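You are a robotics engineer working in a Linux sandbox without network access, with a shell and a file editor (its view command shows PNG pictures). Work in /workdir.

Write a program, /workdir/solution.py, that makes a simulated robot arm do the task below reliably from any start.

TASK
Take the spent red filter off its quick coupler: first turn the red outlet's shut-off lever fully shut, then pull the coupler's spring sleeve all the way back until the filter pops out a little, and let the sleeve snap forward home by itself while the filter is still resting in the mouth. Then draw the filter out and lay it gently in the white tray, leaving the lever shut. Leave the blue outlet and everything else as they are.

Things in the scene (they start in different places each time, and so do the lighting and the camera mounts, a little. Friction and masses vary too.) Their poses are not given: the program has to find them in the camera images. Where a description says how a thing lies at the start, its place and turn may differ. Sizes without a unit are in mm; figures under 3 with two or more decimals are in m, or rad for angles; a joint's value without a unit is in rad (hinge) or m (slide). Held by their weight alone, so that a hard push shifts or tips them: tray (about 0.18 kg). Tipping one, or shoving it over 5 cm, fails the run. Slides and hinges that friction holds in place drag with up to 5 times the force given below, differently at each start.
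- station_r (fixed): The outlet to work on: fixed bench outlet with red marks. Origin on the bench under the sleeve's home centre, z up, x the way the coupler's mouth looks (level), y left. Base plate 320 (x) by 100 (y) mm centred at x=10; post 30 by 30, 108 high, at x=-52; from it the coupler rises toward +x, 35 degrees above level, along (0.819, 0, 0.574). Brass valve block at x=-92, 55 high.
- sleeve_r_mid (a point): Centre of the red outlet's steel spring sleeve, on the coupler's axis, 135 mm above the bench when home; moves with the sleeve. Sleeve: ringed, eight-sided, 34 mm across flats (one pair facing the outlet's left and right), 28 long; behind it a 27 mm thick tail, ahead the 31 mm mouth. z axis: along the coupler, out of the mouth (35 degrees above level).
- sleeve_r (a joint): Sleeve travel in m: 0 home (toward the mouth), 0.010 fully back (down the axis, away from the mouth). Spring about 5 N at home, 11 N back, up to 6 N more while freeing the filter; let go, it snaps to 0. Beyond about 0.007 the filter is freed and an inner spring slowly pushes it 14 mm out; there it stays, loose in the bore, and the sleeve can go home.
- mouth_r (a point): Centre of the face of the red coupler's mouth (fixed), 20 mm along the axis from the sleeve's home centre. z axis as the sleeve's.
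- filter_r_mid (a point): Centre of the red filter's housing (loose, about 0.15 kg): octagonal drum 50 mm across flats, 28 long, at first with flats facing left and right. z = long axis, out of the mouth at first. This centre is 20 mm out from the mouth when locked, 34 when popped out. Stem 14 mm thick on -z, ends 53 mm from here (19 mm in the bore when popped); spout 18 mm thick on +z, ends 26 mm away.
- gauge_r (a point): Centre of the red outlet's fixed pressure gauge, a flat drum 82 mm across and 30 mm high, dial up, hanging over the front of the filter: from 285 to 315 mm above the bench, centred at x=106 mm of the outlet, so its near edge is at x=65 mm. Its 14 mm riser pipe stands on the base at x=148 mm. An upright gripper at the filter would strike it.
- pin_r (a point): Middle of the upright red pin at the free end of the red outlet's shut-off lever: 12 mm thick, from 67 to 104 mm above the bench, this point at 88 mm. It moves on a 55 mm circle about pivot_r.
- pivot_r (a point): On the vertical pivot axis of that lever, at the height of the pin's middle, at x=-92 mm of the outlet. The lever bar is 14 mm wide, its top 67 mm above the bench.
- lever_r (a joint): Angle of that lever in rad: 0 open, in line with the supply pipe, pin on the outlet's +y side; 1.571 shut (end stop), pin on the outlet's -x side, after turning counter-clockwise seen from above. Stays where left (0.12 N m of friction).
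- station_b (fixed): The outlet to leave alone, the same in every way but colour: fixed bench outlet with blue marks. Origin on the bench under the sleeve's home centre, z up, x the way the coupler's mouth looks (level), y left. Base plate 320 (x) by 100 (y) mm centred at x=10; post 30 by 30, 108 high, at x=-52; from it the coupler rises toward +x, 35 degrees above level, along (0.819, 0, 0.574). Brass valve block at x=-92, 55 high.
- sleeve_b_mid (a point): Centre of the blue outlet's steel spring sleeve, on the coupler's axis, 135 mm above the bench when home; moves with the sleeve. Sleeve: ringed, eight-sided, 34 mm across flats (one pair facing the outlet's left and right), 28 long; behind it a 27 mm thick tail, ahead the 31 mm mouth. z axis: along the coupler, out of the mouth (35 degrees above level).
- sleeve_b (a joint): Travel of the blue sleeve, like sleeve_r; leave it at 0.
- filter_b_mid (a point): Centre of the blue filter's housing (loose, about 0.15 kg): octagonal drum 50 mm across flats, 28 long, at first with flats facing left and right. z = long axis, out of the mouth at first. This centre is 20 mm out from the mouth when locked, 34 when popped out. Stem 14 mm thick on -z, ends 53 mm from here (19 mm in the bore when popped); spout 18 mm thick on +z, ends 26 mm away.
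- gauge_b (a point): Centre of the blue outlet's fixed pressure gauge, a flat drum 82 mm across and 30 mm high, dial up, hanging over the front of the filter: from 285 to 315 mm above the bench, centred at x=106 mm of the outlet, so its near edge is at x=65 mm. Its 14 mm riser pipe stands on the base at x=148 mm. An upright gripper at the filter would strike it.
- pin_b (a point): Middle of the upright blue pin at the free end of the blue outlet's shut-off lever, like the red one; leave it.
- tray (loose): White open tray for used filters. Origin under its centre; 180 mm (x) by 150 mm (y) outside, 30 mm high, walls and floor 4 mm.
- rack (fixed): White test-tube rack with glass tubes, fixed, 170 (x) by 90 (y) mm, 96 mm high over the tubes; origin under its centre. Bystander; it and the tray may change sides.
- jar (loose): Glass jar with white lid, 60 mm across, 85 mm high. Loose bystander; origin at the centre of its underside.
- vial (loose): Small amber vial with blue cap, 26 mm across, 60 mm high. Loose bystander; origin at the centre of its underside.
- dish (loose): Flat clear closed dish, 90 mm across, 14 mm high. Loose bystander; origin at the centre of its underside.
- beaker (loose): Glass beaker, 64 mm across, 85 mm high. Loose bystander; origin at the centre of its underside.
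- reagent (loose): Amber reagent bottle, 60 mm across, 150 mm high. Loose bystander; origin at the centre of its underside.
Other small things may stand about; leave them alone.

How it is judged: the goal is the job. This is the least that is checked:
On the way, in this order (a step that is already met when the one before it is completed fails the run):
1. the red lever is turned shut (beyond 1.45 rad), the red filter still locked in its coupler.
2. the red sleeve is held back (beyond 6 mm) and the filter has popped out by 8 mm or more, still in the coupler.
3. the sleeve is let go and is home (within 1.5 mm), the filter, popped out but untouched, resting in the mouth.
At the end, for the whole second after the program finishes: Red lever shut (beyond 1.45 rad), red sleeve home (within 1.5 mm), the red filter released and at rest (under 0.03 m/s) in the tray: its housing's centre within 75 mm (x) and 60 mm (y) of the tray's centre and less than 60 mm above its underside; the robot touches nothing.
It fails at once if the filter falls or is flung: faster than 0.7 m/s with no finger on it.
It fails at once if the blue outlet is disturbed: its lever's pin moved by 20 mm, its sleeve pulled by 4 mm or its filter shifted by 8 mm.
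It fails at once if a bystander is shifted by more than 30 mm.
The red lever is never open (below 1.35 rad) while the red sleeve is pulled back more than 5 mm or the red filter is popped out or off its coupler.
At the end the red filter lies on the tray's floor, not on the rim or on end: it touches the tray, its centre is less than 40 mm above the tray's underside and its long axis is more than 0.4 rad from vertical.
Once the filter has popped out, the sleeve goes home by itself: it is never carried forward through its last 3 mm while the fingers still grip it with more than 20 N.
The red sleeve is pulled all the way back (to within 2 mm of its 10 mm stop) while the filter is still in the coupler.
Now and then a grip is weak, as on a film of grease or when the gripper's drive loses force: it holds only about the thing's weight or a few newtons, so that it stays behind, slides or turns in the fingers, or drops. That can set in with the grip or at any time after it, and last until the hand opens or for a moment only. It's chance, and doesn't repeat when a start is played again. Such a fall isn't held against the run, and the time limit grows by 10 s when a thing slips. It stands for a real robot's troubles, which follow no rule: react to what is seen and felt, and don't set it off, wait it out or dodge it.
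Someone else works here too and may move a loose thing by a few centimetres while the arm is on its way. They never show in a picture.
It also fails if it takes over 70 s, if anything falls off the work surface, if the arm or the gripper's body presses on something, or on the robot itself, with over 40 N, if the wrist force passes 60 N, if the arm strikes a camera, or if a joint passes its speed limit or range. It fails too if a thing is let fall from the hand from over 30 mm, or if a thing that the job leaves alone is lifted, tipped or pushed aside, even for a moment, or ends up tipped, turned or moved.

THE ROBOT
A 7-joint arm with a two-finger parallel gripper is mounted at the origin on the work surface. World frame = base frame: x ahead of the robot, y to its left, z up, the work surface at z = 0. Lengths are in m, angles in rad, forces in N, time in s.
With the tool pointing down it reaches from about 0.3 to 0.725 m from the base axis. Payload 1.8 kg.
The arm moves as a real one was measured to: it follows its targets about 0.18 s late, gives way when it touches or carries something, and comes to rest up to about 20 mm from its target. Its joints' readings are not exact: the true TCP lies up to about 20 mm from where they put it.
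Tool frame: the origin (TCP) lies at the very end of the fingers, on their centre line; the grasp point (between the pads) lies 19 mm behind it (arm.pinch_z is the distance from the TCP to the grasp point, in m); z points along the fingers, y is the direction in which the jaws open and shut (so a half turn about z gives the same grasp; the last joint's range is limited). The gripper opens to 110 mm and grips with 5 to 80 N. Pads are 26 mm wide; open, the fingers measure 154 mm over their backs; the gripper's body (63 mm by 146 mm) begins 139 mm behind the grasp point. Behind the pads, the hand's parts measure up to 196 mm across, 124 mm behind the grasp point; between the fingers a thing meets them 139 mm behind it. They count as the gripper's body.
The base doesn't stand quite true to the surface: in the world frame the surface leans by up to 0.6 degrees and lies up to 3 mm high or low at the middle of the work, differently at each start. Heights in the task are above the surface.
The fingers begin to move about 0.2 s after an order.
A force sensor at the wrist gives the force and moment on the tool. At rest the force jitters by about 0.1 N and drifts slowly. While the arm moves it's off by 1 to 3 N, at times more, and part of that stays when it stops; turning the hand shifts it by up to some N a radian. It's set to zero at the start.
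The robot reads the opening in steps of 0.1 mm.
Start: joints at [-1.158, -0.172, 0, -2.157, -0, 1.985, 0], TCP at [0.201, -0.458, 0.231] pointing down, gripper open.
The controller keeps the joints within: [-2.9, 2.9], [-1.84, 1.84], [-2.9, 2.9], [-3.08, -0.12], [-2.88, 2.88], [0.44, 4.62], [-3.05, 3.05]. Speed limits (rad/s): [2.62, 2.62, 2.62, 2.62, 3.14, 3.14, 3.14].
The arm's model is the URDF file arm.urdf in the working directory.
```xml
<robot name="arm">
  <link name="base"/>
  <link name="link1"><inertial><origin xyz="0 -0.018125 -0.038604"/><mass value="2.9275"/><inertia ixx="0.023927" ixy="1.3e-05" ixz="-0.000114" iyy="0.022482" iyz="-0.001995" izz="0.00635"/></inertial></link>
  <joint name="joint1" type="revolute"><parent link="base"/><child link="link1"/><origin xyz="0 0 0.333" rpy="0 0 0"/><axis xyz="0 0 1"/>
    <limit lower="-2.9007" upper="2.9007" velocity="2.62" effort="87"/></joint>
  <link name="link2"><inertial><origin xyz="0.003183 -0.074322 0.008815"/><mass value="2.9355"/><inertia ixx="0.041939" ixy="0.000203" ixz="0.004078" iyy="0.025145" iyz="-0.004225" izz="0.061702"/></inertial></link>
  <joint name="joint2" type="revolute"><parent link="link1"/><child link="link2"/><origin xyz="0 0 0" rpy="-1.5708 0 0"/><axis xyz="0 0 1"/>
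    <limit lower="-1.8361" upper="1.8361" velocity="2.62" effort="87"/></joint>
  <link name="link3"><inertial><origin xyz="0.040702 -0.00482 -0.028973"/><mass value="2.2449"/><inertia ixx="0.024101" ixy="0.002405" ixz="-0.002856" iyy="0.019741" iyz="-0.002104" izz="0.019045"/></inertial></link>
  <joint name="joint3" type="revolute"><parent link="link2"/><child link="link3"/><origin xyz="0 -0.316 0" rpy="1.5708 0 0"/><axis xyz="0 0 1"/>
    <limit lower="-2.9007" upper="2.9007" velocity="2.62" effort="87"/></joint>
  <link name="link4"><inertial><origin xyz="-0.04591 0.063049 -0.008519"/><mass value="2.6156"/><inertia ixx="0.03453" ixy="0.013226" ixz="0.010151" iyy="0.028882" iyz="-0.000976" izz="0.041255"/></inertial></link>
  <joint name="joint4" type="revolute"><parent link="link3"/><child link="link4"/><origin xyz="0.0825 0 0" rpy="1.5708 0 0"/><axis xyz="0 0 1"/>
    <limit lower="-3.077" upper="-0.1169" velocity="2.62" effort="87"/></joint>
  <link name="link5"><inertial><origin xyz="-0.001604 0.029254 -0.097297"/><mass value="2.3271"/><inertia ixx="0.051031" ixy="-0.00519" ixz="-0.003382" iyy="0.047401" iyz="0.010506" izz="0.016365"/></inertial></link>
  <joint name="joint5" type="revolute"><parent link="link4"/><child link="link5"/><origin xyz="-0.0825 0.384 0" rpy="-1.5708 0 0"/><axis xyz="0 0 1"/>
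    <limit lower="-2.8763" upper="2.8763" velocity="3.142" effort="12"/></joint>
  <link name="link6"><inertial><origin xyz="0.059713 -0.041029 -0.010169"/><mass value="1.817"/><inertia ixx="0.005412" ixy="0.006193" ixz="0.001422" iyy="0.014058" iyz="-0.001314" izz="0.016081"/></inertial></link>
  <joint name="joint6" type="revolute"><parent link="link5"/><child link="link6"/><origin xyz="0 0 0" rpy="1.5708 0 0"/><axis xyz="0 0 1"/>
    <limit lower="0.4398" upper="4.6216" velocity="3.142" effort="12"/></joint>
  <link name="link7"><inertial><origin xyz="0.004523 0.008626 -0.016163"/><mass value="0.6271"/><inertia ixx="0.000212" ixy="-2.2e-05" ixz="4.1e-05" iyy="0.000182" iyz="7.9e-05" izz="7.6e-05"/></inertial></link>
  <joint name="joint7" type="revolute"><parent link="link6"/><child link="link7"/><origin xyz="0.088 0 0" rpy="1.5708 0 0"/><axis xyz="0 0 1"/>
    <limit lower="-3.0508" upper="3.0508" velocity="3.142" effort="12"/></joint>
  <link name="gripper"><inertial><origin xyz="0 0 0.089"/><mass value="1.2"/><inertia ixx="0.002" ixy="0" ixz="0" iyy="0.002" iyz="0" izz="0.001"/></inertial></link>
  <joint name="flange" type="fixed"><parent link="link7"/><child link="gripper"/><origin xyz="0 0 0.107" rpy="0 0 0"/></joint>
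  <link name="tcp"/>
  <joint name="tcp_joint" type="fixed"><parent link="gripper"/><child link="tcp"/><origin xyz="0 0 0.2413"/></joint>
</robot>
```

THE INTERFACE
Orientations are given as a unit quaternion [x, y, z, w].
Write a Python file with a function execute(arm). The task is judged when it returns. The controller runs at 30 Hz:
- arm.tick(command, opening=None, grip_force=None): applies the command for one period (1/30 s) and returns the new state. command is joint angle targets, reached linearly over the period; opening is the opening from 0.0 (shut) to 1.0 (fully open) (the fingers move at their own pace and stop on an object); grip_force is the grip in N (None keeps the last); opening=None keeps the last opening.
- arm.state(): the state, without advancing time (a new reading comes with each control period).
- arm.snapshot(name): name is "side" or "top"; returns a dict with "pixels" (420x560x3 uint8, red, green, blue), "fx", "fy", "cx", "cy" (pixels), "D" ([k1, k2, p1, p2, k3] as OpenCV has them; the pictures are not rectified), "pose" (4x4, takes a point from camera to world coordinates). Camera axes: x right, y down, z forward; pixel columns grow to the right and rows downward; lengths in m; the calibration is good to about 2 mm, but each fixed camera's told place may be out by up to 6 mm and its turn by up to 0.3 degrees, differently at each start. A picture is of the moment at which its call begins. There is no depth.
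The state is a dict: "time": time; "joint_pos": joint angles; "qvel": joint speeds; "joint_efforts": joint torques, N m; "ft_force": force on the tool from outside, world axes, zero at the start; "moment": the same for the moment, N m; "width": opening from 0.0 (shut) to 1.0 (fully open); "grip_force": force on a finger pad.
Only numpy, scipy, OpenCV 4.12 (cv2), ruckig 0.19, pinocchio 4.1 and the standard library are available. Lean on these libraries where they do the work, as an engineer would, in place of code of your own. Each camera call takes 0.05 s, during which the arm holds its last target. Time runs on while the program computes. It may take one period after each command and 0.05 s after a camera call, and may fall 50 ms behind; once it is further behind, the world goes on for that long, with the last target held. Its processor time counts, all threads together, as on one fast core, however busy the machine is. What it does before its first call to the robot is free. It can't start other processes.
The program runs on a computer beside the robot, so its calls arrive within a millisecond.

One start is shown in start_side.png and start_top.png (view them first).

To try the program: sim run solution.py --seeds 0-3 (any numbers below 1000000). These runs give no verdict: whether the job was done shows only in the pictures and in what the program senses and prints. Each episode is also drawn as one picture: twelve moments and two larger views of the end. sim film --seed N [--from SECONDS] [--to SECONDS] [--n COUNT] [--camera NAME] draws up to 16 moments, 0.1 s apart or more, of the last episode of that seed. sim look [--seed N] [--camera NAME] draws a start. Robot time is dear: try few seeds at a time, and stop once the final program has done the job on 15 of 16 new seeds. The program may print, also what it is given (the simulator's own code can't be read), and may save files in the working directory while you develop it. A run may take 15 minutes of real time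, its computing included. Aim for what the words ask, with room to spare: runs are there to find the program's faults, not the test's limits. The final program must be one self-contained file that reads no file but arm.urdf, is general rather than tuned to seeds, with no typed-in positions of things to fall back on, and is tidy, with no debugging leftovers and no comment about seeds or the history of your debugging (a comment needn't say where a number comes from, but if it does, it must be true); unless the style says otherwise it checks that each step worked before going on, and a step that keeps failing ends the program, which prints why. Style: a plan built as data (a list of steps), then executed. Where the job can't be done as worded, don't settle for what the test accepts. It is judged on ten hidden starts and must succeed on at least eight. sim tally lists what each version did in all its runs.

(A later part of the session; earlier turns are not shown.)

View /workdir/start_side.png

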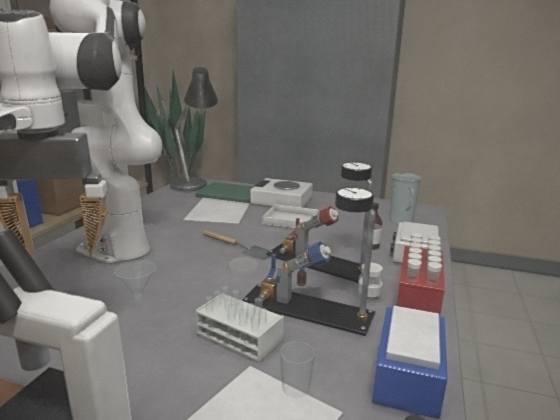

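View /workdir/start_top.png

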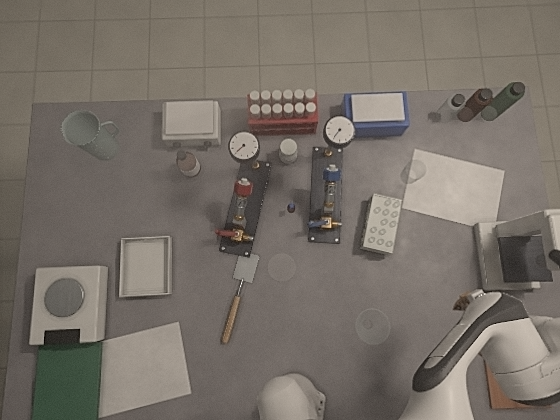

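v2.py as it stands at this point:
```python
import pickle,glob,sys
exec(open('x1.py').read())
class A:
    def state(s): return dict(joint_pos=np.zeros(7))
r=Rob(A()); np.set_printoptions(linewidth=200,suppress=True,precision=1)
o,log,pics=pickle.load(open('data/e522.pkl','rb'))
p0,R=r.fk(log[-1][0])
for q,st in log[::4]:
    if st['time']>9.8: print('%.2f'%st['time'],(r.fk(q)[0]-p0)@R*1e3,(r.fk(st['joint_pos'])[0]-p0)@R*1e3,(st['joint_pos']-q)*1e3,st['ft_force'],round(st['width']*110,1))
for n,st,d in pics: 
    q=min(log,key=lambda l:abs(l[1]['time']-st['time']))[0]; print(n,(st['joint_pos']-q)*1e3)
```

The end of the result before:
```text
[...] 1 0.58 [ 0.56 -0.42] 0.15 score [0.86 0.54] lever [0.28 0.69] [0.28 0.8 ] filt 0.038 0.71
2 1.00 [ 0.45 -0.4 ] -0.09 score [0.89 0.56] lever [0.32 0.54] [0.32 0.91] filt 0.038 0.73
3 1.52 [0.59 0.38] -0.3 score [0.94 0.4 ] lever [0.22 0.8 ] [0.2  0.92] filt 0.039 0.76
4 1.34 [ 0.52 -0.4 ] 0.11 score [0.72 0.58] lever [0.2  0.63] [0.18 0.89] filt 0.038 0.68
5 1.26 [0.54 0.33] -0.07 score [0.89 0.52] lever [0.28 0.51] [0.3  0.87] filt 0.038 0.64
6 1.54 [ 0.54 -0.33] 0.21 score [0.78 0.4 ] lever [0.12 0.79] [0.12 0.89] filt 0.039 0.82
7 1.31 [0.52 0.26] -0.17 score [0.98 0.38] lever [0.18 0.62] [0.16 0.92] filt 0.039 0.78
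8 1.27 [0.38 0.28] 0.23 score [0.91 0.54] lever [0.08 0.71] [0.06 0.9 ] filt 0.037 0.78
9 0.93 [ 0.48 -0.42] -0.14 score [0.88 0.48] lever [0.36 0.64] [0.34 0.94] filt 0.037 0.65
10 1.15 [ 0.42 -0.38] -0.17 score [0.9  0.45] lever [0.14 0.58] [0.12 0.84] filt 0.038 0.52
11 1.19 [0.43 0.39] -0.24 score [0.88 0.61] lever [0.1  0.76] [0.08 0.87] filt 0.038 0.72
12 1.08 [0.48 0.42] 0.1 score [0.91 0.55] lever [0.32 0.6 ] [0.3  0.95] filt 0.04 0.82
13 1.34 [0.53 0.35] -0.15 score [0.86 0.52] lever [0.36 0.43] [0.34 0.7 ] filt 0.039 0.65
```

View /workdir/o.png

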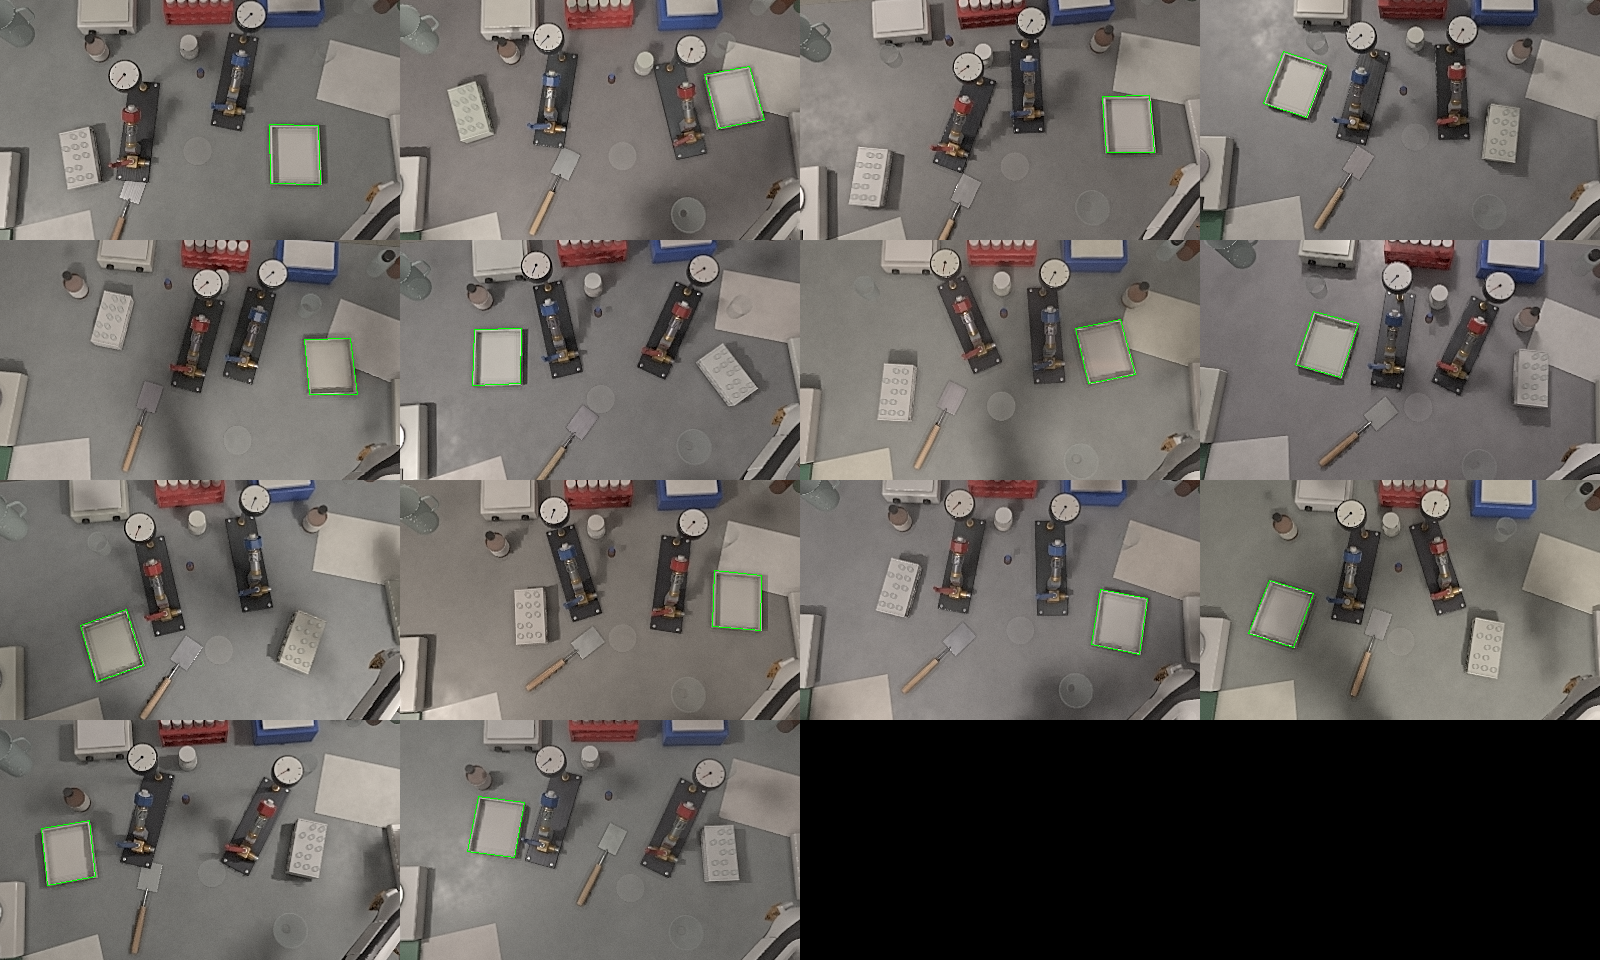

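```bash
cd /workdir; cat > p_robot.py <<'E'


# ---------------------------------------------------------------- motion

DT = 1 / 30
LAG_TICKS = 6
ALL_AXES, NO_AXES = np.ones(3), np.zeros(3)
X, Y, Z = np.eye(3)


def progress(duration):
    """Values from 0 to 1, one for each period, that start and stop smoothly."""
    request = ruckig.InputParameter(1)
    request.target_position = [1.0]
    request.max_velocity = [1 / (0.6 * duration)]
    request.max_acceleration = [1 / (0.15 * duration ** 2)]
    request.max_jerk = [1 / (0.0225 * duration ** 3)]
    trajectory = ruckig.Trajectory(1)
    ruckig.Ruckig(1).calculate(request, trajectory)
    times = np.linspace(0, trajectory.duration, int(np.ceil(trajectory.duration / DT)) + 1)[1:]
    return [trajectory.at_time(t)[0][0] for t in times]


def path(start, goal, fractions, bow=(0, 0, 0)):
    """Poses on the line from start to goal, its middle moved aside by `bow`."""
    delta = pose_error(goal, start)
    return [displaced(start, u * delta + np.r_[4 * u * (1 - u) * np.asarray(bow), 0, 0, 0]) for u in fractions]


def shifted(T, x=0.0, y=0.0, z=0.0):
    return T @ frame((x, y, z))


def raised(T, height):
    return frame((0, 0, height)) @ T


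class Robot:
    """Cartesian control of the soft arm.

    The command is the goal plus a bias, which integrates the tracking error (friction, sag) along the tool
    axes that are `stiff`, and gives way to the wrist force along those that are `soft`."""

    def __init__(self, arm, scene):
        self.arm, self.scene = arm, scene
        self.state = arm.state()
        self.command = np.array(self.state["joint_pos"])
        self.bias = np.zeros(6)
        self.forces = deque([np.array(self.state["ft_force"])], maxlen=6)
        self.force_zero = np.zeros(3)
        self.opening, self.grip = MAX_OPENING, 20.0
        self.holding = None
        self.rebase()

    def rebase(self):
        """Restate the goal in terms of the latest estimate of the joints' errors, leaving the command as it is."""
        self.goal = displaced(self.scene.hand(self.command), -self.bias)
        self.goals = deque([self.goal] * LAG_TICKS, maxlen=LAG_TICKS)

    @property
    def pose(self):
        return self.scene.hand(np.array(self.state["joint_pos"]))

    @property
    def width(self):
        return self.state["width"] * MAX_OPENING

    @property
    def force(self):
        """Force on the tool since the last taring, in tool axes."""
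        return (np.mean(list(self.forces)[-2:], axis=0) - self.force_zero) @ self.goal[:3, :3]

    def tare(self):
        self.force_zero = np.mean(self.forces, axis=0)

    def tick(self, goal=None, stiff=ALL_AXES, soft=NO_AXES, gain=3.0):
        if goal is not None:
            self.goal = goal
        R = self.goal[:3, :3]
        error = pose_error(self.goals[0], self.pose)
        self.goals.append(self.goal)
        load = self.force - np.clip(self.force, -1.5, 1.5)
        rate = np.clip(gain * (error[:3] @ R), -0.025, 0.025) * stiff + 0.002 * load * soft
        self.bias[:3] = np.clip(self.bias[:3] + DT * R @ rate, -0.04, 0.04)
        if np.all(stiff):
            self.bias[3:] = np.clip(self.bias[3:] + DT * np.clip(2 * error[3:], -0.1, 0.1), -0.1, 0.1)
        offsets = self.scene.x[Scene.JOINTS]
        q = self.scene.kinematics.inverse(displaced(self.goal, self.bias), self.command + offsets) - offsets
        self.command = self.command + (q - self.command) / max(1, np.abs(q - self.command).max() / (1.9 * DT))
        self.state = self.arm.tick(self.command, self.opening / MAX_OPENING, self.grip)
        self.forces.append(np.array(self.state["ft_force"]))
        if self.holding and abs(self.width - self.holding) > 0.008:
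            self.holding = None
            raise StepFailed("it slipped from the fingers")

    def wait(self, seconds, stiff=NO_AXES, soft=NO_AXES):
        for _ in range(round(seconds / DT)):
            self.tick(stiff=stiff, soft=soft)

    def move(self, goal, speed=0.25, bow=(0, 0, 0), limit=18.0, **axes):
        """Move to a pose; a force beyond `limit` stops the arm and fails the step."""
        delta = pose_error(goal, self.goal)
        distance = np.linalg.norm(delta[:3]) + np.linalg.norm(bow)
        duration = max(0.35 + distance / speed, 0.35 + np.linalg.norm(delta[3:]) / 1.0)
        for T in path(self.goal, goal, progress(duration), bow):
            self.tick(T, **axes)
            if np.linalg.norm(self.force) > limit:
                self.halt()
                raise StepFailed("the hand met something on its way")

    def halt(self):
        """Make the present pose the target, which takes off any load."""
        self.goal, self.bias = self.pose, np.zeros(6)
        self.goals.extend([self.goal] * LAG_TICKS)
        self.wait(0.3)

    def settle(self, tolerance=0.0015, timeout=1.5):
        """Work off the error that joint friction leaves, and come to rest."""
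        for i in range(round(timeout / DT)):
            error = np.linalg.norm(pose_error(self.goal, self.pose)[:3])
            resting = np.abs(self.state["qvel"]).max() < 0.015
            if error < tolerance and resting and i >= LAG_TICKS:
                return
            self.tick(gain=0.0 if error < tolerance else 7.0 if resting else 3.0)
        self.wait(0.2)
        if np.linalg.norm(pose_error(self.goal, self.pose)[:3]) > tolerance + 0.005:
            raise StepFailed("the arm doesn't reach its goal")

    def close_on(self, size, grip, what):
        """Close the fingers gently, centre the hand on what they meet, then squeeze."""
        self.tare()
        self.opening, self.grip = 0.0, 8.0
        self.wait(0.5, soft=Y)
        self.grip = grip
        self.wait(0.5, soft=Y)
        if abs(self.width - size) > 0.004:
            raise StepFailed(f"the fingers closed to {1000 * self.width:.0f} mm, not on the {what}")

    def release(self, opening):
        self.holding, self.opening = None, opening
        self.wait(0.4)
        for _ in range(30):
            if self.width > opening - 0.004:
                return
            self.wait(DT)
        raise StepFailed("the fingers don't open")

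    def look(self, cameras=("top", "side"), shots=1):
        return {name: Picture(name, [self.arm.snapshot(name) for _ in range(shots)]) for name in cameras}


def outlet_cloud():
    """Points over the surface of an outlet, in its frame."""
    def column(x, y, radius, low, high):
        return prism(radius, np.arange(low, high + 0.001, 0.01), 10) + (x, y, 0)

    return np.concatenate([
        column(0.106, 0, 0.041, 0.285, 0.315), column(0.148, 0, 0.008, 0.01, 0.28), column(-0.052, 0, 0.02, 0.01, 0.11),
        column(-0.092, 0, 0.02, 0.01, 0.07), apply(COUPLER, column(0, 0, 0.018, -0.06, 0.02)),
        box((-0.092,), (-0.045, -0.03), (0.025, 0.04))])


def lever_cloud(angle):
    return np.concatenate([np.linspace(PIVOT + (0, 0, 0.065), pin_point(angle, 0.065), 6),
                           [pin_point(angle, z) for z in (0.08, 0.095, 0.105)]])


def clearance(cloud, poses, opening, loaded=False):
    """Least distance between the hand, at any of some poses, and a cloud of points."""
    jaw = opening / 2
    boxes = [((0, jaw + 0.010, -0.02), (0.013, 0.010, 0.02)), ((0, jaw + 0.019, -0.08), (0.013, 0.019, 0.04)),
             ((0, 0, -0.18), (0.035, max(0.075, jaw + 0.043), 0.062)), ((0, 0, -0.32), (0.055, 0.055, 0.08))]
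    if loaded:
        boxes.append(((0, 0, -0.015), (0.055, 0.027, 0.027)))
    local = np.concatenate([apply(np.linalg.inv(T), cloud) for T in poses])
    local[:, 1] = np.abs(local[:, 1])
    return min(np.linalg.norm(np.maximum(np.abs(local - centre) - half, 0), axis=1).min() for centre, half in boxes)


# ---------------------------------------------------------------- the job

PIN_SIZE, SLEEVE_SIZE, FILTER_SIZE = 0.012, 0.034, 0.050
SHUT = np.pi / 2
TRAVEL_HEIGHT = 0.21
FILTER_DEPTH = 0.016     # how far the finger tips reach past the housing's axis
SLEEVE_DEPTH = 0.017
STEM_CLEAR = 0.088       # the housing's place on the coupler's axis at which the stem is well out of the mouth


class Job:
    """What is known so far, and the actions of the plan. An action that did not work raises StepFailed."""

    def __init__(self, arm):
        self.scene = Scene(Kinematics())
        self.robot = Robot(arm, self.scene)
        self.first_top = self.tray = self.lever = None
        self.filter_seat = FILTER_LOCKED
        self.filter_in_hand = None

    def at_coupler(self, along, depth):
        """Tool pose square to the coupler, `along` its axis from the sleeve's home, the tips `depth` past it."""
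        return shifted(self.scene.outlet() @ tool(COUPLER[:3, 3], tilt=SLOPE), along, 0, depth)

    def at_pin(self, angle, z=0.077):
        """Upright tool pose over the lever's pin, the jaws facing the way it moves."""
        return self.scene.outlet() @ tool(pin_point(angle, z), angle - SHUT)

    def obstacles(self):
        blue = np.concatenate([outlet_cloud(), lever_cloud(0), lever_cloud(0.4),
                               apply(COUPLER, prism(0.027, (0.026, 0.04, 0.054, 0.066), 10))])
        red = np.concatenate([outlet_cloud(), lever_cloud(self.lever)])
        return np.concatenate([apply(self.scene.outlet("blue"), blue), apply(self.scene.outlet(), red)])

    def travel(self, goal, speed=0.3):
        """Move to a pose, swinging in toward the robot's base as far as it takes to stay clear of the outlets."""
        robot, cloud = self.robot, self.obstacles()
        middle = (goal[:3, 3] + robot.goal[:3, 3]) / 2 * (1, 1, 0)
        radius = np.linalg.norm(middle)
        bows = [middle * (r / radius - 1) for r in np.arange(max(radius, 0.34), 0.335, -0.02)]
        gaps = np.array([clearance(cloud, path(robot.goal, goal, np.linspace(0, 1, 16), bow), robot.opening or FILTER_SIZE,
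                                   bool(robot.holding)) for bow in bows])
        if gaps.max() < 0.005:
            raise StepFailed("there is no free way past the outlets")
        robot.move(goal, speed, bows[np.argmax(gaps >= min(0.06, gaps.max() - 0.003))])

    def sight_hand(self, cameras=("top", "side")):
        robot = self.robot
        before = self.scene.x.copy(), list(self.scene.sightings)
        shares = fit_hand(self.scene, robot.look(cameras, 2), np.array(robot.state["joint_pos"]), robot.width)
        if min(shares) < 0.4:
            self.scene.x, self.scene.sightings = before
        robot.rebase()
        return min(shares) >= 0.4

    def sight_filter_on_axis(self, cameras=("top", "side")):
        """Where along the coupler's axis the housing is seen, or None if it isn't there."""
        places = np.arange(0.032, 0.11, 0.001)
        poses = [shifted(self.scene.outlet() @ COUPLER, z=s) for s in places]
        covers = [apply(self.robot.pose, body) for body in (*fingers(self.robot.width), HAND_BODY)]
        best, share = best_housing_pose(self.scene, self.robot.look(cameras).values(), poses, covers)
        return places[best] if share > 0.35 else None

    def survey(self):
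        self.scene.sightings = []
        pictures = self.robot.look(shots=2)
        if min(fit_outlets(self.scene, pictures)) < 0.25:
            raise StepFailed("the outlets don't match their model")
        self.first_top = pictures["top"]
        self.lever, score = find_lever(self.scene, {"top": self.first_top})
        if score < 0.3:
            raise StepFailed("the red lever is not to be seen")
        self.tray, score = find_tray(self.scene, self.first_top)
        if score < 0.55:
            raise StepFailed("the tray is not to be seen")

    def calibrate_hand(self):
        """Show the fingers to both cameras, close to where they will work."""
        for along, depth in ((0.0, -0.085), (0.02, -0.10), (-0.02, -0.075)):
            self.travel(self.at_coupler(along, depth), 0.35)
            self.robot.settle(0.01)
            if self.sight_hand():
                return
        raise StepFailed("the fingers are not to be seen")

    def grip_pin(self):
        robot = self.robot
        robot.opening = 0.05
        robot.move(self.at_pin(self.lever, 0.16))
        robot.settle(0.005)
        self.sight_hand(("side",))
        robot.tare()
        robot.move(self.at_pin(self.lever), 0.09, limit=10)
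        robot.settle(0.002)
        robot.close_on(PIN_SIZE, 20, "pin")

    def held_lever_angle(self):
        x, y, _ = apply(np.linalg.inv(self.scene.outlet()), shifted(self.robot.pose, z=-0.011)[:3, 3]) - PIVOT
        return np.arctan2(-x, y)

    def turn_lever(self):
        """Lead the pin round its circle until the end stop is felt."""
        robot = self.robot
        angle, speed = self.held_lever_angle(), 0.0
        while True:
            speed = min(speed + 2 * DT, np.clip(2 * (SHUT - self.lever), 0.25, 0.8))
            angle += speed * DT
            goal = shifted(self.at_pin(min(angle, SHUT)), y=-LEVER_RADIUS * max(angle - SHUT, 0))
            robot.tick(goal, stiff=Y + 0.3 * (X + Z), soft=0.5 * (X + Z))
            if abs(robot.width - PIN_SIZE) > 0.004:
                raise StepFailed("the pin slipped from the fingers")
            self.lever = self.held_lever_angle()
            if robot.force[1] > 19 or angle > SHUT + 0.6:
                break
        robot.wait(0.2)
        self.lever = self.held_lever_angle()
        if self.lever < SHUT - 0.1 or robot.force[1] < 14:
            raise StepFailed(f"the lever's end stop was not felt (angle {self.lever:.2f} rad)")

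    def leave_pin(self):
        robot = self.robot
        robot.halt()
        robot.release(0.05)
        robot.move(raised(robot.goal, 0.08))

    def grip_sleeve(self):
        robot = self.robot
        robot.opening = 0.08
        robot.move(self.at_coupler(-0.004, -0.055))
        robot.settle(0.005)
        self.sight_hand()
        robot.tare()
        robot.move(self.at_coupler(-0.003, SLEEVE_DEPTH), 0.09, limit=10)
        robot.settle()
        robot.close_on(SLEEVE_SIZE, 60, "sleeve")

    def pull_sleeve(self):
        """Pull until the force is far beyond what the springs can give, and hold until the filter is out."""
        robot = self.robot
        start = robot.pose

        def travelled():
            return (start[:3, 3] - robot.pose[:3, 3]) @ start[:3, 0]

        def pull(force):
            step = DT * np.clip(0.003 * (force - robot.force[0]), -0.03, 0.03)
            robot.tick(shifted(robot.goal, x=-step), stiff=NO_AXES, soft=Y + Z)
            if travelled() > 0.022 or abs(robot.width - SLEEVE_SIZE) > 0.004:
                raise StepFailed("the fingers slid on the sleeve")

        at_stop = 0
        for _ in range(round(7 / DT)):
            pull(28)
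            at_stop = at_stop + 1 if robot.force[0] > 23 and travelled() > 0.008 else 0
            if at_stop and at_stop % 15 == 0:
                seat = self.sight_filter_on_axis()
                if seat is not None and seat > FILTER_POPPED - 0.004 and at_stop >= 30:
                    return
        raise StepFailed("the filter didn't pop out")

    def let_sleeve_go(self):
        """Open the fingers while still pulling, so that the sleeve goes home by its own spring."""
        robot = self.robot
        for _ in range(round(0.5 / DT)):
            step = DT * np.clip(0.003 * (robot.force[0] - 15), 0, 0.03)
            robot.tick(shifted(robot.goal, x=step), stiff=NO_AXES)
        robot.release(0.085)
        robot.halt()

    def grip_filter(self):
        robot = self.robot
        seat = self.sight_filter_on_axis()
        if seat is None or seat < FILTER_POPPED - 0.005:
            raise StepFailed("the filter isn't resting, popped out, in the mouth")
        self.filter_seat = FILTER_POPPED
        robot.tare()
        robot.move(self.at_coupler(self.filter_seat - 0.001, FILTER_DEPTH), 0.1, limit=10)
        robot.settle()
        robot.close_on(FILTER_SIZE, 45, "filter")
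        robot.holding = FILTER_SIZE

    def draw_filter(self):
        robot = self.robot
        robot.move(shifted(robot.goal, x=STEM_CLEAR - self.filter_seat), 0.035, stiff=X, soft=Y + Z, limit=25)
        robot.wait(0.3, stiff=X, soft=Y + Z)
        seat = self.sight_filter_on_axis()
        if seat is None or seat < 0.076:
            raise StepFailed("the filter didn't come with the hand")
        robot.move(shifted(robot.goal, z=-0.07), 0.15, limit=12)

    def carry(self):
        robot = self.robot
        robot.move(self.scene.outlet() @ tool((-0.07, 0, TRAVEL_HEIGHT + 0.02)))
        self.travel(self.tray @ tool((0, 0, TRAVEL_HEIGHT)))
        robot.settle(0.01)

    def lay_down(self):
        robot = self.robot
        tray, score = find_tray(self.scene, robot.look(("top",), 2)["top"], self.tray)
        if score > 0.55:
            self.tray = tray
        floor = TRAY_WALL + FILTER_SIZE / 2 - FILTER_DEPTH
        robot.move(self.tray @ tool((0.01, 0, floor + 0.04)), 0.2)
        robot.settle(0.004)
        robot.tare()
        while robot.force[2] > -3:
            robot.tick(shifted(robot.goal, z=0.03 * DT))
            if robot.goal[2, 3] < -0.02:
                raise StepFailed("the floor was not felt")
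        robot.wait(0.1)
        robot.release(0.07)
        robot.move(self.tray @ tool((0, 0, 0.2)), 0.2)


def execute(arm):
    job = Job(arm)
    for name in "survey calibrate_hand grip_pin turn_lever leave_pin grip_sleeve pull_sleeve let_sleeve_go grip_filter draw_filter carry lay_down".split():
        getattr(job, name)()
E
sed -i '1i from collections import deque' p_head.py
cat > p_dev.py <<'E'


# dev instrumentation
import pickle as _pk, traceback as _tb
_LOG=[];_PICS=[];_cur=['']
np.set_printoptions(linewidth=200,suppress=True,precision=2)
def _wrap(cls,name,after):
    f=getattr(cls,name)
    def g(self,*a,**k):
        r=f(self,*a,**k); after(self,r,a); return r
    setattr(cls,name,g)
_wrap(Robot,'tick',lambda s,r,a:_LOG.append((_cur[0],s.state,s.goal,s.pose,s.bias.copy(),s.force,s.command.copy(),s.scene.outlet())))
def _step(name):
    f=getattr(Job,name)
    def g(self,*a,**k):
        _cur[0]=name; _cur[1:]=[self]
        try: return f(self,*a,**k)
        finally:
            r=self.robot; print('%5.1f %-15s'%(r.arm.state()['time'],name),'tcp',apply(np.linalg.inv(self.scene.outlet()),r.pose[:3,3])*1e3,'F',r.force,'w %.1f'%(r.width*1e3),'lever %.2f'%(self.lever or 0))
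    setattr(Job,name,g)
for _n in "survey calibrate_hand grip_pin turn_lever leave_pin grip_sleeve pull_sleeve let_sleeve_go grip_filter draw_filter carry lay_down check_tray pick_up withdraw".split():
    if hasattr(Job,_n): _step(_n)
_wrap(Job,'sight_filter_on_axis',lambda s,r,a:print('      seat',r and round(r*1e3),'t %.1f'%s.robot.state['time']))
_fh=fit_hand
def fit_hand(sc,p,q,o):
    a=sc.hand(q); r=_fh(sc,p,q,o); print('      hand',np.array(r),(sc.hand(q)-a)[:3,3]*1e3); return r
_ft=find_tray
def find_tray(*a,**k):
    r=_ft(*a,**k); print('      tray',r[0][:2,3]*1e3,'%.2f score %.2f'%(heading(r[0]),r[1])); return r
class _Arm:
    def __init__(s,a): s.a=a; s.tick=a.tick; s.state=a.state
    def snapshot(s,n):
        r=s.a.snapshot(n); _PICS.append((_cur[0],n,s.a.state(),r,_cur[1].scene.x.copy())); return r
_ex=execute
def execute(arm):
    try: _ex(_Arm(arm))
    except Exception: print(_tb.format_exc()[-600:])
    k='%06d'%int(abs(_PICS[0][3]['pose'][0,3])*1e6); print('KEY',k)
    _pk.dump((_LOG,_PICS),open(f'data/r{k}.pkl','wb'))
E
cat > go.sh <<'E'
cat p_head.py p_vision.py p_find.py p_robot.py > solution.py; cat solution.py p_dev.py $2 > dev.py
sim run dev.py --seeds $1 > /tmp/o; cat /tmp/o
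python3 - <<'P'
import re,os
for s,k in re.findall(r'seed (\d+): (?:(?!\nseed).)*?KEY (\d+)',open('/tmp/o').read(),re.S): os.rename(f'data/r{k}.pkl',f'data/run{s}.pkl')
P
E
bash go.sh 0-1
```

```text
seed 0: ran (19.16 s, 2.33 s of it while the program computed)
  peaks (forces smoothed over 0.04 s; joint_speed as a share of its limit): {'wrist_N': 11.97, 'joint_speed': 0.74}
  printed:
          tray [ 384.03 -285.64] -0.04 score 0.98
      2.1 survey          tcp [-189.62 -683.02  227.68] F [0. 0. 0.] w 110.0 lever 0.34
          hand [0.97 0.93] [-2.28 -4.53 -7.54]
      5.9 calibrate_hand  tcp [-50.43  -3.22 199.95] F [-0.9   0.59 -0.04] w 110.0 lever 0.34
          hand [0.41] [-4.03  1.04  0.63]
     13.8 grip_pin        tcp [-110.13   51.07   76.29] F [ 0.49 -3.08  3.62] w 9.2 lever 0.34
     17.9 turn_lever      tcp [-140.86   28.96   75.76] F [ 4.56 10.49 -1.74] w 9.3 lever 1.04
    Traceback (most recent call last):
      File "/workdir/dev.py", line 858, in execute
        try: _ex(_Arm(arm))
             ~~~^^^^^^^^^^^
      File "/workdir/dev.py", line 822, in execute
        getattr(job, name)()
        ~~~~~~~~~~~~~~~~~~^^
      File "/workdir/dev.py", line 839, in g
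        try: return f(self,*a,**k)
                    ~^^^^^^^^^^^^^
      File "/workdir/dev.py", line 722, in turn_lever
        raise StepFailed(f"the lever's end stop was not felt (angle {self.lever:.2f} rad)")
    program.StepFailed: the lever's end stop was not felt (angle 1.04 rad)
    
    KEY 294684
seed 1: ran (17.29 s, 1.43 s of it while the program computed)
  peaks (forces smoothed over 0.04 s; joint_speed as a share of its limit): {'wrist_N': 13.51, 'joint_speed': 0.61}
  printed:
          tray [ 558.59 -419.95] 0.15 score 0.87
      1.3 survey          tcp [-356.34 -154.52  226.91] F [0. 0. 0.] w 110.0 lever 0.26
          hand [0.94 0.9 ] [-1.95 10.67 -8.05]
      3.8 calibrate_hand  tcp [-43.85  13.9  195.34] F [ 0.07 -0.88 -0.18] w 110.0 lever 0.26
          hand [0.76] [-0.9  -0.83  0.16]
     11.5 grip_pin        tcp [-107.53   53.9    76.48] F [0.5  0.28 1.26] w 9.2 lever 0.26
     15.9 turn_lever      tcp [-148.88   14.42   76.71] F [ 1.74 11.52  5.79] w 9.3 lever 1.32
    Traceback (most recent call last):
      File "/workdir/dev.py", line 858, in execute
        try: _ex(_Arm(arm))
             ~~~^^^^^^^^^^^
      File "/workdir/dev.py", line 822, in execute
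        getattr(job, name)()
        ~~~~~~~~~~~~~~~~~~^^
      File "/workdir/dev.py", line 839, in g
        try: return f(self,*a,**k)
                    ~^^^^^^^^^^^^^
      File "/workdir/dev.py", line 722, in turn_lever
        raise StepFailed(f"the lever's end stop was not felt (angle {self.lever:.2f} rad)")
    program.StepFailed: the lever's end stop was not felt (angle 1.32 rad)
    
    KEY 287916
seed 0 drawn, picture: /workdir/pics/film_20_0.png
seed 1 drawn, picture: /workdir/pics/film_20_1.png
2 run
```

```bash
cd /workdir; wc -l solution.py; cat > lg.py <<'E'
exec(open('dv.py').read())
np.set_printoptions(precision=1,formatter={'float':lambda x:'%6.1f'%x})
L,P=pickle.load(open(f'data/run{sys.argv[1]}.pkl','rb')); a,b,n=float(sys.argv[2]),float(sys.argv[3]),int(sys.argv[4])
for name,st,goal,pose,bias,F,cmd,O in L[::n]:
    if a<=st['time']<=b:
        R=goal[:3,:3]; e=pose_error(goal,pose)
        print('%5.2f %-8s'%(st['time'],name[:8]),'p',apply(np.linalg.inv(O),pose[:3,3])*1e3,'e',e[:3]@R*1e3,e[3:]@R*1e3,'b',bias[:3]@R*1e3,'F',F,'w %.1f g %.0f'%(st['width']*110,st['grip_force']))
E
python3 lg.py 0 5.9 18 5
```

```text
822 solution.py
 6.09 grip_pin p [ -50.6   -3.1  199.9] e [  -2.2    0.8    2.9] [ -12.3   -8.6    6.2] b [   1.7    5.9   -6.5] F [  -0.7    0.3    0.1] w 110.0 g 0
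 6.26 grip_pin p [ -51.4   -3.4  199.2] e [  -4.6   -1.8    2.7] [ -29.7  -28.6   56.7] b [   1.2    6.5   -5.0] F [  -0.8    0.5   -0.2] w 71.4 g 0
 6.42 grip_pin p [ -55.5   -8.3  194.9] e [  -9.1  -11.7    0.8] [ -54.4  -60.0  146.3] b [   1.5    5.6   -3.7] F [  -1.2    1.1    0.4] w 50.7 g 0
 6.59 grip_pin p [ -63.2   -9.4  191.6] e [ -17.1  -18.0    1.7] [ -74.2  -88.9  206.7] b [   1.0    1.4   -3.5] F [  -0.9    2.4    0.6] w 50.1 g 0
 6.76 grip_pin p [ -73.1    1.4  189.1] e [ -20.1  -13.0    5.8] [ -85.1  -95.8  223.8] b [  -1.9   -2.6   -2.4] F [   0.0    0.8   -0.5] w 50.0 g 0
 6.92 grip_pin p [ -82.0   16.9  182.7] e [ -17.6   -4.4    6.8] [ -83.2  -91.2  221.8] b [  -5.4   -5.8   -0.2] F [  -0.5    0.6   -1.4] w 50.0 g 0
 7.09 grip_pin p [ -91.7   33.8  172.4] e [ -10.3    2.3    4.1] [ -70.7  -85.4  210.8] b [  -7.1   -6.4    1.1] F [  -0.7    0.3   -0.8] w 50.0 g 0
 7.26 grip_pin p [ -99.5   47.3  161.9] e [  -3.1    5.7   -1.0] [ -47.4  -69.3  162.2] b [  -5.5   -5.5    0.2] F [  -1.1   -0.3    0.2] w 50.0 g 0
 7.42 grip_pin p [-102.4   52.9  155.3] e [  -0.9    7.3   -5.2] [ -18.1  -40.7   78.9] b [  -3.1   -3.7   -2.9] F [  -0.6   -0.3   -0.3] w 50.0 g 0
 7.59 grip_pin p [-103.8   52.9  154.1] e [  -1.2    6.5   -5.9] [   4.1  -13.8    5.9] b [  -2.3   -0.7   -6.5] F [   0.4   -0.5    0.2] w 50.0 g 0
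 7.76 grip_pin p [-105.2   53.2  155.3] e [  -0.5    5.3   -4.7] [  12.9   -3.2  -22.3] b [  -2.6    2.2   -9.3] F [  -0.1   -0.3    0.1] w 50.0 g 0
 7.92 grip_pin p [-106.3   53.2  157.2] e [  -0.1    4.3   -2.8] [  13.8   -0.8  -25.9] b [  -2.7    4.6  -11.3] F [  -0.2   -0.4   -0.0] w 50.0 g 0
 8.09 grip_pin p [-106.7   53.0  160.7] e [  -0.2    3.8    0.7] [  10.8    0.6  -25.8] b [  -2.7    5.0  -11.6] F [  -0.2   -0.2    0.1] w 50.0 g 0
 8.26 grip_pin p [-106.3   53.4  163.5] e [   0.1    4.3    3.5] [   6.2    2.5  -25.7] b [  -2.7    5.4  -11.3] F [   0.1   -0.2   -0.3] w 50.0 g 0
 8.43 grip_pin p [-106.5   53.8  164.1] e [   0.6    4.3    4.1] [   5.0    3.0  -24.6] b [  -2.5    9.2   -7.6] F [   0.2   -0.3   -0.3] w 50.0 g 0
 8.59 grip_pin p [-110.1   52.9  161.6] e [   0.9    0.6    1.6] [   9.9    0.8  -20.8] b [  -2.3   10.0   -6.8] F [   0.1   -0.3    0.1] w 50.0 g 0
 8.76 grip_pin p [-113.5   51.7  159.7] e [   0.9   -3.0   -0.3] [  13.7   -1.0  -17.5] b [  -2.3   10.0   -6.8] F [  -0.0   -0.5    0.0] w 50.0 g 0
 8.93 grip_pin p [-114.7   51.5  159.9] e [   1.1   -4.2   -0.1] [  13.2   -0.9  -16.1] b [  -2.3   10.0   -6.8] F [   0.0   -0.2   -0.1] w 50.0 g 0
 9.09 grip_pin p [-115.7   51.2  160.5] e [   1.2   -5.2    0.5] [  12.0   -0.4  -13.3] b [  -2.2    9.5   -6.8] F [   0.1    0.0   -0.1] w 50.0 g 0
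 9.26 grip_pin p [-116.4   50.8  160.9] e [   1.0   -6.1    0.9] [  11.2   -0.0   -9.2] b [  -2.1    9.0   -6.7] F [   0.1   -0.1    0.0] w 50.0 g 0
 9.86 grip_pin p [-120.3   51.1  161.2] e [   1.0   -6.3    1.3] [  10.9    0.0   -7.3] b [  -1.8    7.2   -6.4] F [  -0.0    0.0    0.1] w 50.0 g 0
10.03 grip_pin p [-120.3   51.1  161.2] e [   1.1   -6.6    6.2] [  11.4   -0.4   -5.4] b [  -1.3    4.0   -5.9] F [  -0.2   -0.0    0.1] w 50.0 g 0
10.19 grip_pin p [-120.0   51.3  159.3] e [   1.4   -6.8   17.7] [   9.2   -0.1   -2.3] b [  -0.8    0.8   -4.8] F [  -0.5   -0.1   -0.5] w 50.0 g 0
10.36 grip_pin p [-118.5   52.5  149.7] e [   2.3   -5.7   25.8] [  -0.6    3.1    0.7] b [  -0.0   -2.1   -1.8] F [   0.3    0.1   -0.8] w 50.0 g 0
10.53 grip_pin p [-116.7   53.3  130.5] e [   2.9   -4.4   24.3] [  -4.7    3.9    2.9] b [   1.1   -4.3    2.2] F [   0.3    0.1   -0.6] w 50.0 g 0
10.69 grip_pin p [-114.2   52.8  107.2] e [   1.9   -2.8   17.8] [  -2.4    1.9    3.2] b [   2.2   -5.9    4.4] F [   0.6   -0.5   -0.6] w 50.0 g 0
10.86 grip_pin p [-111.5   51.7   86.1] e [   0.2   -1.1    6.9] [   1.9   -0.5    2.2] b [   2.7   -6.6    4.0] F [   0.6    0.4    0.6] w 50.0 g 0
11.03 grip_pin p [-110.0   51.0   73.0] e [  -0.9    0.1   -4.0] [   6.7   -2.6    1.0] b [   2.5   -6.7    1.7] F [   0.1   -0.0    0.6] w 50.0 g 0
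11.19 grip_pin p [-109.7   51.0   70.1] e [  -1.0    0.3   -6.9] [   8.2   -3.2    0.7] b [   1.8   -6.6   -1.8] F [  -0.2    0.2    0.1] w 50.0 g 0
11.36 grip_pin p [-109.6   51.1   70.3] e [  -0.9    0.5   -6.7] [   7.5   -3.0    0.7] b [   0.8   -6.2   -5.8] F [  -0.1    0.3    0.1] w 50.0 g 0
11.53 grip_pin p [-108.8   51.9   72.2] e [  -0.5    1.5   -4.8] [   3.6   -1.3    0.7] b [   0.1   -5.6   -9.2] F [  -0.1    0.2    0.5] w 50.0 g 0
11.69 grip_pin p [-107.2   53.3   75.9] e [   0.3    3.4   -1.1] [  -4.1    1.8    0.8] b [   0.1   -4.5  -10.9] F [   0.2    0.2   -0.3] w 50.0 g 0
11.86 grip_pin p [-106.0   54.4   78.8] e [   1.0    4.9    1.8] [ -10.1    4.3    0.8] b [   0.4   -2.5  -10.8] F [  -0.0    0.2   -0.3] w 50.0 g 0
12.03 grip_pin p [-105.7   54.7   79.7] e [   1.1    5.3    2.7] [ -11.8    5.0    0.9] b [   1.3    1.0   -8.6] F [  -0.1   -0.1    0.0] w 50.0 g 0
12.19 grip_pin p [-106.8   53.6   78.5] e [   0.5    3.9    1.5] [  -9.3    4.0    0.8] b [   2.3    4.5   -6.4] F [  -0.2   -0.2    0.0] w 50.0 g 0
12.36 grip_pin p [-109.6   51.1   75.8] e [  -1.0    0.4   -1.2] [  -3.2    1.4    0.8] b [   2.4    5.4   -6.1] F [  -0.3   -0.1    0.2] w 50.0 g 0
12.53 grip_pin p [-110.8   50.0   74.7] e [  -1.6   -1.0   -2.3] [  -0.7    0.4    0.7] b [   1.5    5.0   -7.2] F [  -0.2   -0.1   -0.0] w 50.0 g 0
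12.69 grip_pin p [-110.7   50.2   75.1] e [  -1.4   -0.9   -1.9] [  -1.5    0.7    1.0] b [   1.2    4.7   -7.8] F [  -0.1   -0.2   -0.1] w 50.0 g 0
12.86 grip_pin p [-110.5   50.7   75.8] e [  -1.0   -0.6   -1.2] [  -2.9    1.3    1.5] b [   1.2    4.7   -7.8] F [  -0.0   -0.0    0.1] w 50.0 g 0
13.03 grip_pin p [-110.5   50.8   76.0] e [  -0.9   -0.5   -1.0] [  -3.4    1.5    1.6] b [   1.2    4.7   -7.8] F [   0.2    0.0   -0.1] w 35.8 g 0
13.19 grip_pin p [-110.1   51.1   76.3] e [  -0.8   -0.1   -0.7] [  -4.5    1.8    1.7] b [   1.2    4.4   -7.8] F [   0.4   -3.1    3.4] w 9.8 g 8
13.36 grip_pin p [-110.1   51.1   76.3] e [  -0.8   -0.1   -0.7] [  -4.5    1.8    1.7] b [   1.2    3.8   -7.8] F [   0.5   -3.2    3.7] w 9.2 g 20
13.53 grip_pin p [-110.1   51.1   76.3] e [  -0.8   -0.1   -0.7] [  -4.5    1.8    1.7] b [   1.2    3.2   -7.8] F [   0.5   -3.2    3.6] w 9.2 g 20
13.69 grip_pin p [-110.1   51.1   76.3] e [  -0.8   -0.1   -0.7] [  -4.5    1.8    1.7] b [   1.2    2.7   -7.8] F [   0.5   -3.4    3.5] w 9.2 g 20
13.86 turn_lev p [-110.1   51.1   76.3] e [  -0.8    0.8   -0.7] [  -4.5    1.8  -13.8] b [   1.1    2.4   -7.6] F [   0.6   -3.2    3.6] w 9.2 g 20
14.03 turn_lev p [-110.1   51.1   76.3] e [  -1.0    4.4   -0.7] [  -4.6    1.6  -69.3] b [   0.8    2.5   -7.4] F [   0.4   -2.7    3.3] w 9.2 g 20
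14.19 turn_lev p [-110.2   51.0   76.2] e [  -1.9   10.7   -0.8] [  -4.5    1.1 -132.0] b [   0.3    3.5   -7.3] F [   0.6   -2.2    1.8] w 9.2 g 20
14.36 turn_lev p [-112.5   50.1   76.1] e [  -3.1   15.3   -0.9] [  -3.9    0.4 -156.5] b [  -0.7    6.4   -7.4] F [   0.8   -2.0    0.7] w 9.3 g 20
14.53 turn_lev p [-119.5   46.4   76.1] e [  -3.1   14.6   -0.9] [  -2.2   -0.2 -156.5] b [  -2.2   10.3   -7.5] F [   0.5   -2.7    1.3] w 9.3 g 20
14.69 turn_lev p [-127.7   40.4   76.1] e [  -2.4   11.7   -0.9] [  -0.4   -0.5 -146.9] b [  -4.0   12.9   -7.5] F [   0.8   -3.5    3.7] w 9.3 g 20
14.86 turn_lev p [-134.8   33.4   76.0] e [  -1.5    9.0   -1.0] [   1.0   -0.7 -138.0] b [  -6.0   13.8   -7.3] F [   3.4   -3.0    4.6] w 9.3 g 20
15.03 turn_lev p [-140.0   26.0   76.0] e [  -0.9    7.3   -1.0] [   1.7   -0.7 -132.8] b [  -7.5   13.4   -6.8] F [   4.6   -3.1    5.6] w 9.2 g 20
15.19 turn_lev p [-143.3   18.9   75.9] e [  -0.7    6.7   -1.1] [   1.8   -0.3 -129.4] b [  -8.7   12.2   -6.3] F [   4.7   -3.7    5.6] w 9.2 g 20
15.36 turn_lev p [-145.5   12.3   75.9] e [  -0.4    5.3   -1.1] [   1.3   -0.5 -100.3] b [  -9.4   11.0   -5.7] F [   4.6   -2.8    6.0] w 9.2 g 20
15.53 turn_lev p [-146.6    6.7   75.9] e [  -0.0    3.0   -1.1] [   0.4   -1.3  -58.7] b [  -9.4   10.3   -5.3] F [   4.4   -2.7    5.5] w 9.2 g 20
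15.69 turn_lev p [-147.1    3.2   75.9] e [   0.1    1.7   -1.1] [  -0.3   -2.1  -33.8] b [  -9.3    9.7   -4.8] F [   5.0   -2.5    5.6] w 9.2 g 20
15.86 turn_lev p [-147.2    1.0   75.8] e [   0.2    0.2   -1.2] [  -0.3   -2.3  -15.2] b [  -9.0    9.1   -4.3] F [   3.8   -2.5    4.4] w 9.2 g 20
16.02 turn_lev p [-147.2    0.0   75.8] e [   0.2   -3.1   -1.2] [  -0.4   -2.4    8.1] b [  -8.6    9.0   -4.0] F [   3.9   -1.9    4.2] w 9.2 g 20
16.19 turn_lev p [-147.2    0.0   75.8] e [   0.2   -5.4   -1.2] [  -0.4   -2.4    9.7] b [  -8.1    8.1   -3.8] F [   4.0   -2.1    4.3] w 9.2 g 20
16.36 turn_lev p [-147.2    0.0   75.8] e [   0.2   -7.7   -1.2] [  -0.4   -2.5    9.7] b [  -7.7    6.1   -3.5] F [   3.7   -1.8    4.1] w 9.2 g 20
16.52 turn_lev p [-147.2    0.1   75.8] e [   0.2   -9.9   -1.2] [  -0.5   -2.6    9.9] b [  -7.3    3.0   -3.2] F [   3.9   -0.9    4.2] w 9.2 g 20
16.69 turn_lev p [-147.3    0.2   75.8] e [   0.3  -12.0   -1.2] [  -0.6   -2.7   10.2] b [  -6.8   -1.0   -2.9] F [   4.9    1.4    3.9] w 9.2 g 20
16.86 turn_lev p [-147.2    0.6   75.8] e [   0.2  -13.9   -1.2] [  -0.3   -2.6   11.1] b [  -6.3   -5.2   -2.9] F [   3.1    5.9   -0.1] w 9.3 g 20
17.02 turn_lev p [-147.1    2.7   75.8] e [   0.1  -14.1   -1.2] [   0.0   -2.6   12.7] b [  -6.0   -9.4   -3.1] F [   3.3    7.0    0.2] w 9.3 g 20
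17.19 turn_lev p [-146.8    7.6   75.8] e [  -0.2  -11.6   -1.2] [   0.5   -2.5    9.5] b [  -5.7  -13.5   -3.3] F [   2.9    7.4   -0.2] w 9.3 g 20
17.36 turn_lev p [-146.2   13.2   75.8] e [  -0.8   -9.1   -1.2] [   1.2   -2.5    5.8] b [  -5.5  -17.4   -3.4] F [   3.0    8.1   -0.3] w 9.3 g 20
17.52 turn_lev p [-144.9   18.9   75.8] e [  -2.1   -8.7   -1.2] [   2.2   -3.0    2.8] b [  -5.4  -19.8   -3.6] F [   3.9    8.6    0.1] w 9.3 g 20
17.69 turn_lev p [-143.1   24.3   75.8] e [  -3.9   -8.7   -1.2] [   3.7   -4.2    0.6] b [  -5.4  -21.1   -3.8] F [   4.3    9.9   -0.5] w 9.3 g 20
17.86 turn_lev p [-140.9   29.0   75.8] e [  -6.1   -4.0   -1.2] [   5.2   -5.6   -0.5] b [  -5.4  -21.1   -3.8] F [   4.6   10.5   -1.7] w 9.3 g 20
```

```bash
cd /workdir; cat > id.py <<'E'
exec(open('dv.py').read())
from scipy.optimize import nnls
for s in (0,1):
    L,P=pickle.load(open(f'data/run{s}.pkl','rb')); L=[l for l in L if l[0] in('calibrate_hand','grip_pin') and l[1]['grip_force']<1]
    c=np.array([K.forward(l[6])[:3,3] for l in L]); m=np.array([K.forward(l[1]['joint_pos'])[:3,3] for l in L])
    dc=np.diff(c,axis=0); dm=np.diff(m,axis=0); n=16
    dc=np.vstack([np.zeros((n,3)),dc])
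    A=np.stack([dc[n-k:len(dc)-k].ravel() for k in range(n)],1); h=nnls(np.vstack([A,.02*np.diff(np.eye(n),2,axis=0)]),np.r_[dm.ravel(),np.zeros(n-2)])[0]; print(h,h.sum(),h@np.arange(n))
# stiffness from efforts at rest
o,log,pp=pickle.load(open('data/e522.pkl','rb'))
for q,st in log[290::30]:
    g=pin.computeGeneralizedGravity(K.model,K.data,st['joint_pos']); print(st['joint_efforts']-g,(q-st['joint_pos'])*1e3)
E
python3 id.py
```

```text
[0.   0.   0.01 0.06 0.14 0.19 0.2  0.17 0.13 0.08 0.03 0.   0.   0.   0.   0.  ] 1.006539414371019 6.176757885613292
[0.   0.   0.03 0.08 0.15 0.19 0.2  0.17 0.12 0.06 0.02 0.   0.   0.   0.   0.  ] 1.0200422246875809 5.962682020819386
[ 1.01 -2.77 -0.52 -0.01  0.76  0.89 -0.45] [ 20.96 -35.56 -13.73 -26.86  18.81  26.04 -18.54]
[ 1.03 -2.77 -0.53 -0.    0.74  0.9  -0.45] [ 20.97 -35.56 -13.74 -26.85  18.81  26.   -18.54]
[ 1.02 -2.77 -0.5  -0.    0.74  0.91 -0.44] [ 20.86 -35.66 -13.81 -27.09  18.93  26.02 -18.87]
[ 0.17 -2.8  -0.44 -0.01  0.76  0.91 -0.46] [  8.24 -38.23  -5.93 -28.01  18.87  22.64 -20.93]
[ 1.19 -2.78  0.69  1.63  0.38  0.87 -0.06] [ 17.16 -25.67   1.19  -4.3    5.66  21.19  11.62]
[ 0.84 -2.87  0.59  1.94  0.18  0.86  0.16] [  7.44 -27.16   2.02  -3.52  -2.12  14.34  21.27]
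[-0.47 -2.59 -0.29  1.04 -0.69 -0.26  0.45] [ -5.71 -29.75  -0.91  -5.29 -24.39 -17.16  35.18]
[ 1.08 -0.75  0.77  0.34  0.36  0.46  0.22] [13.44  0.44  2.52 -3.07  5.98 20.05 15.61]
[ 1.14 -1.41  0.97 -0.18  0.5   0.61  0.36] [ 16.58 -25.42   6.68 -21.74   7.32  26.63  25.32]
[ 0.95 -2.7   0.81 -0.09  0.62  0.91  0.46] [ 11.36 -37.76   6.25 -26.69   8.27  29.96  28.58]
[-0.37 -1.19 -0.43  1.88  0.47  0.85  0.16] [-0.01 -0.52 -0.93 10.19  6.24 13.1   8.47]
```

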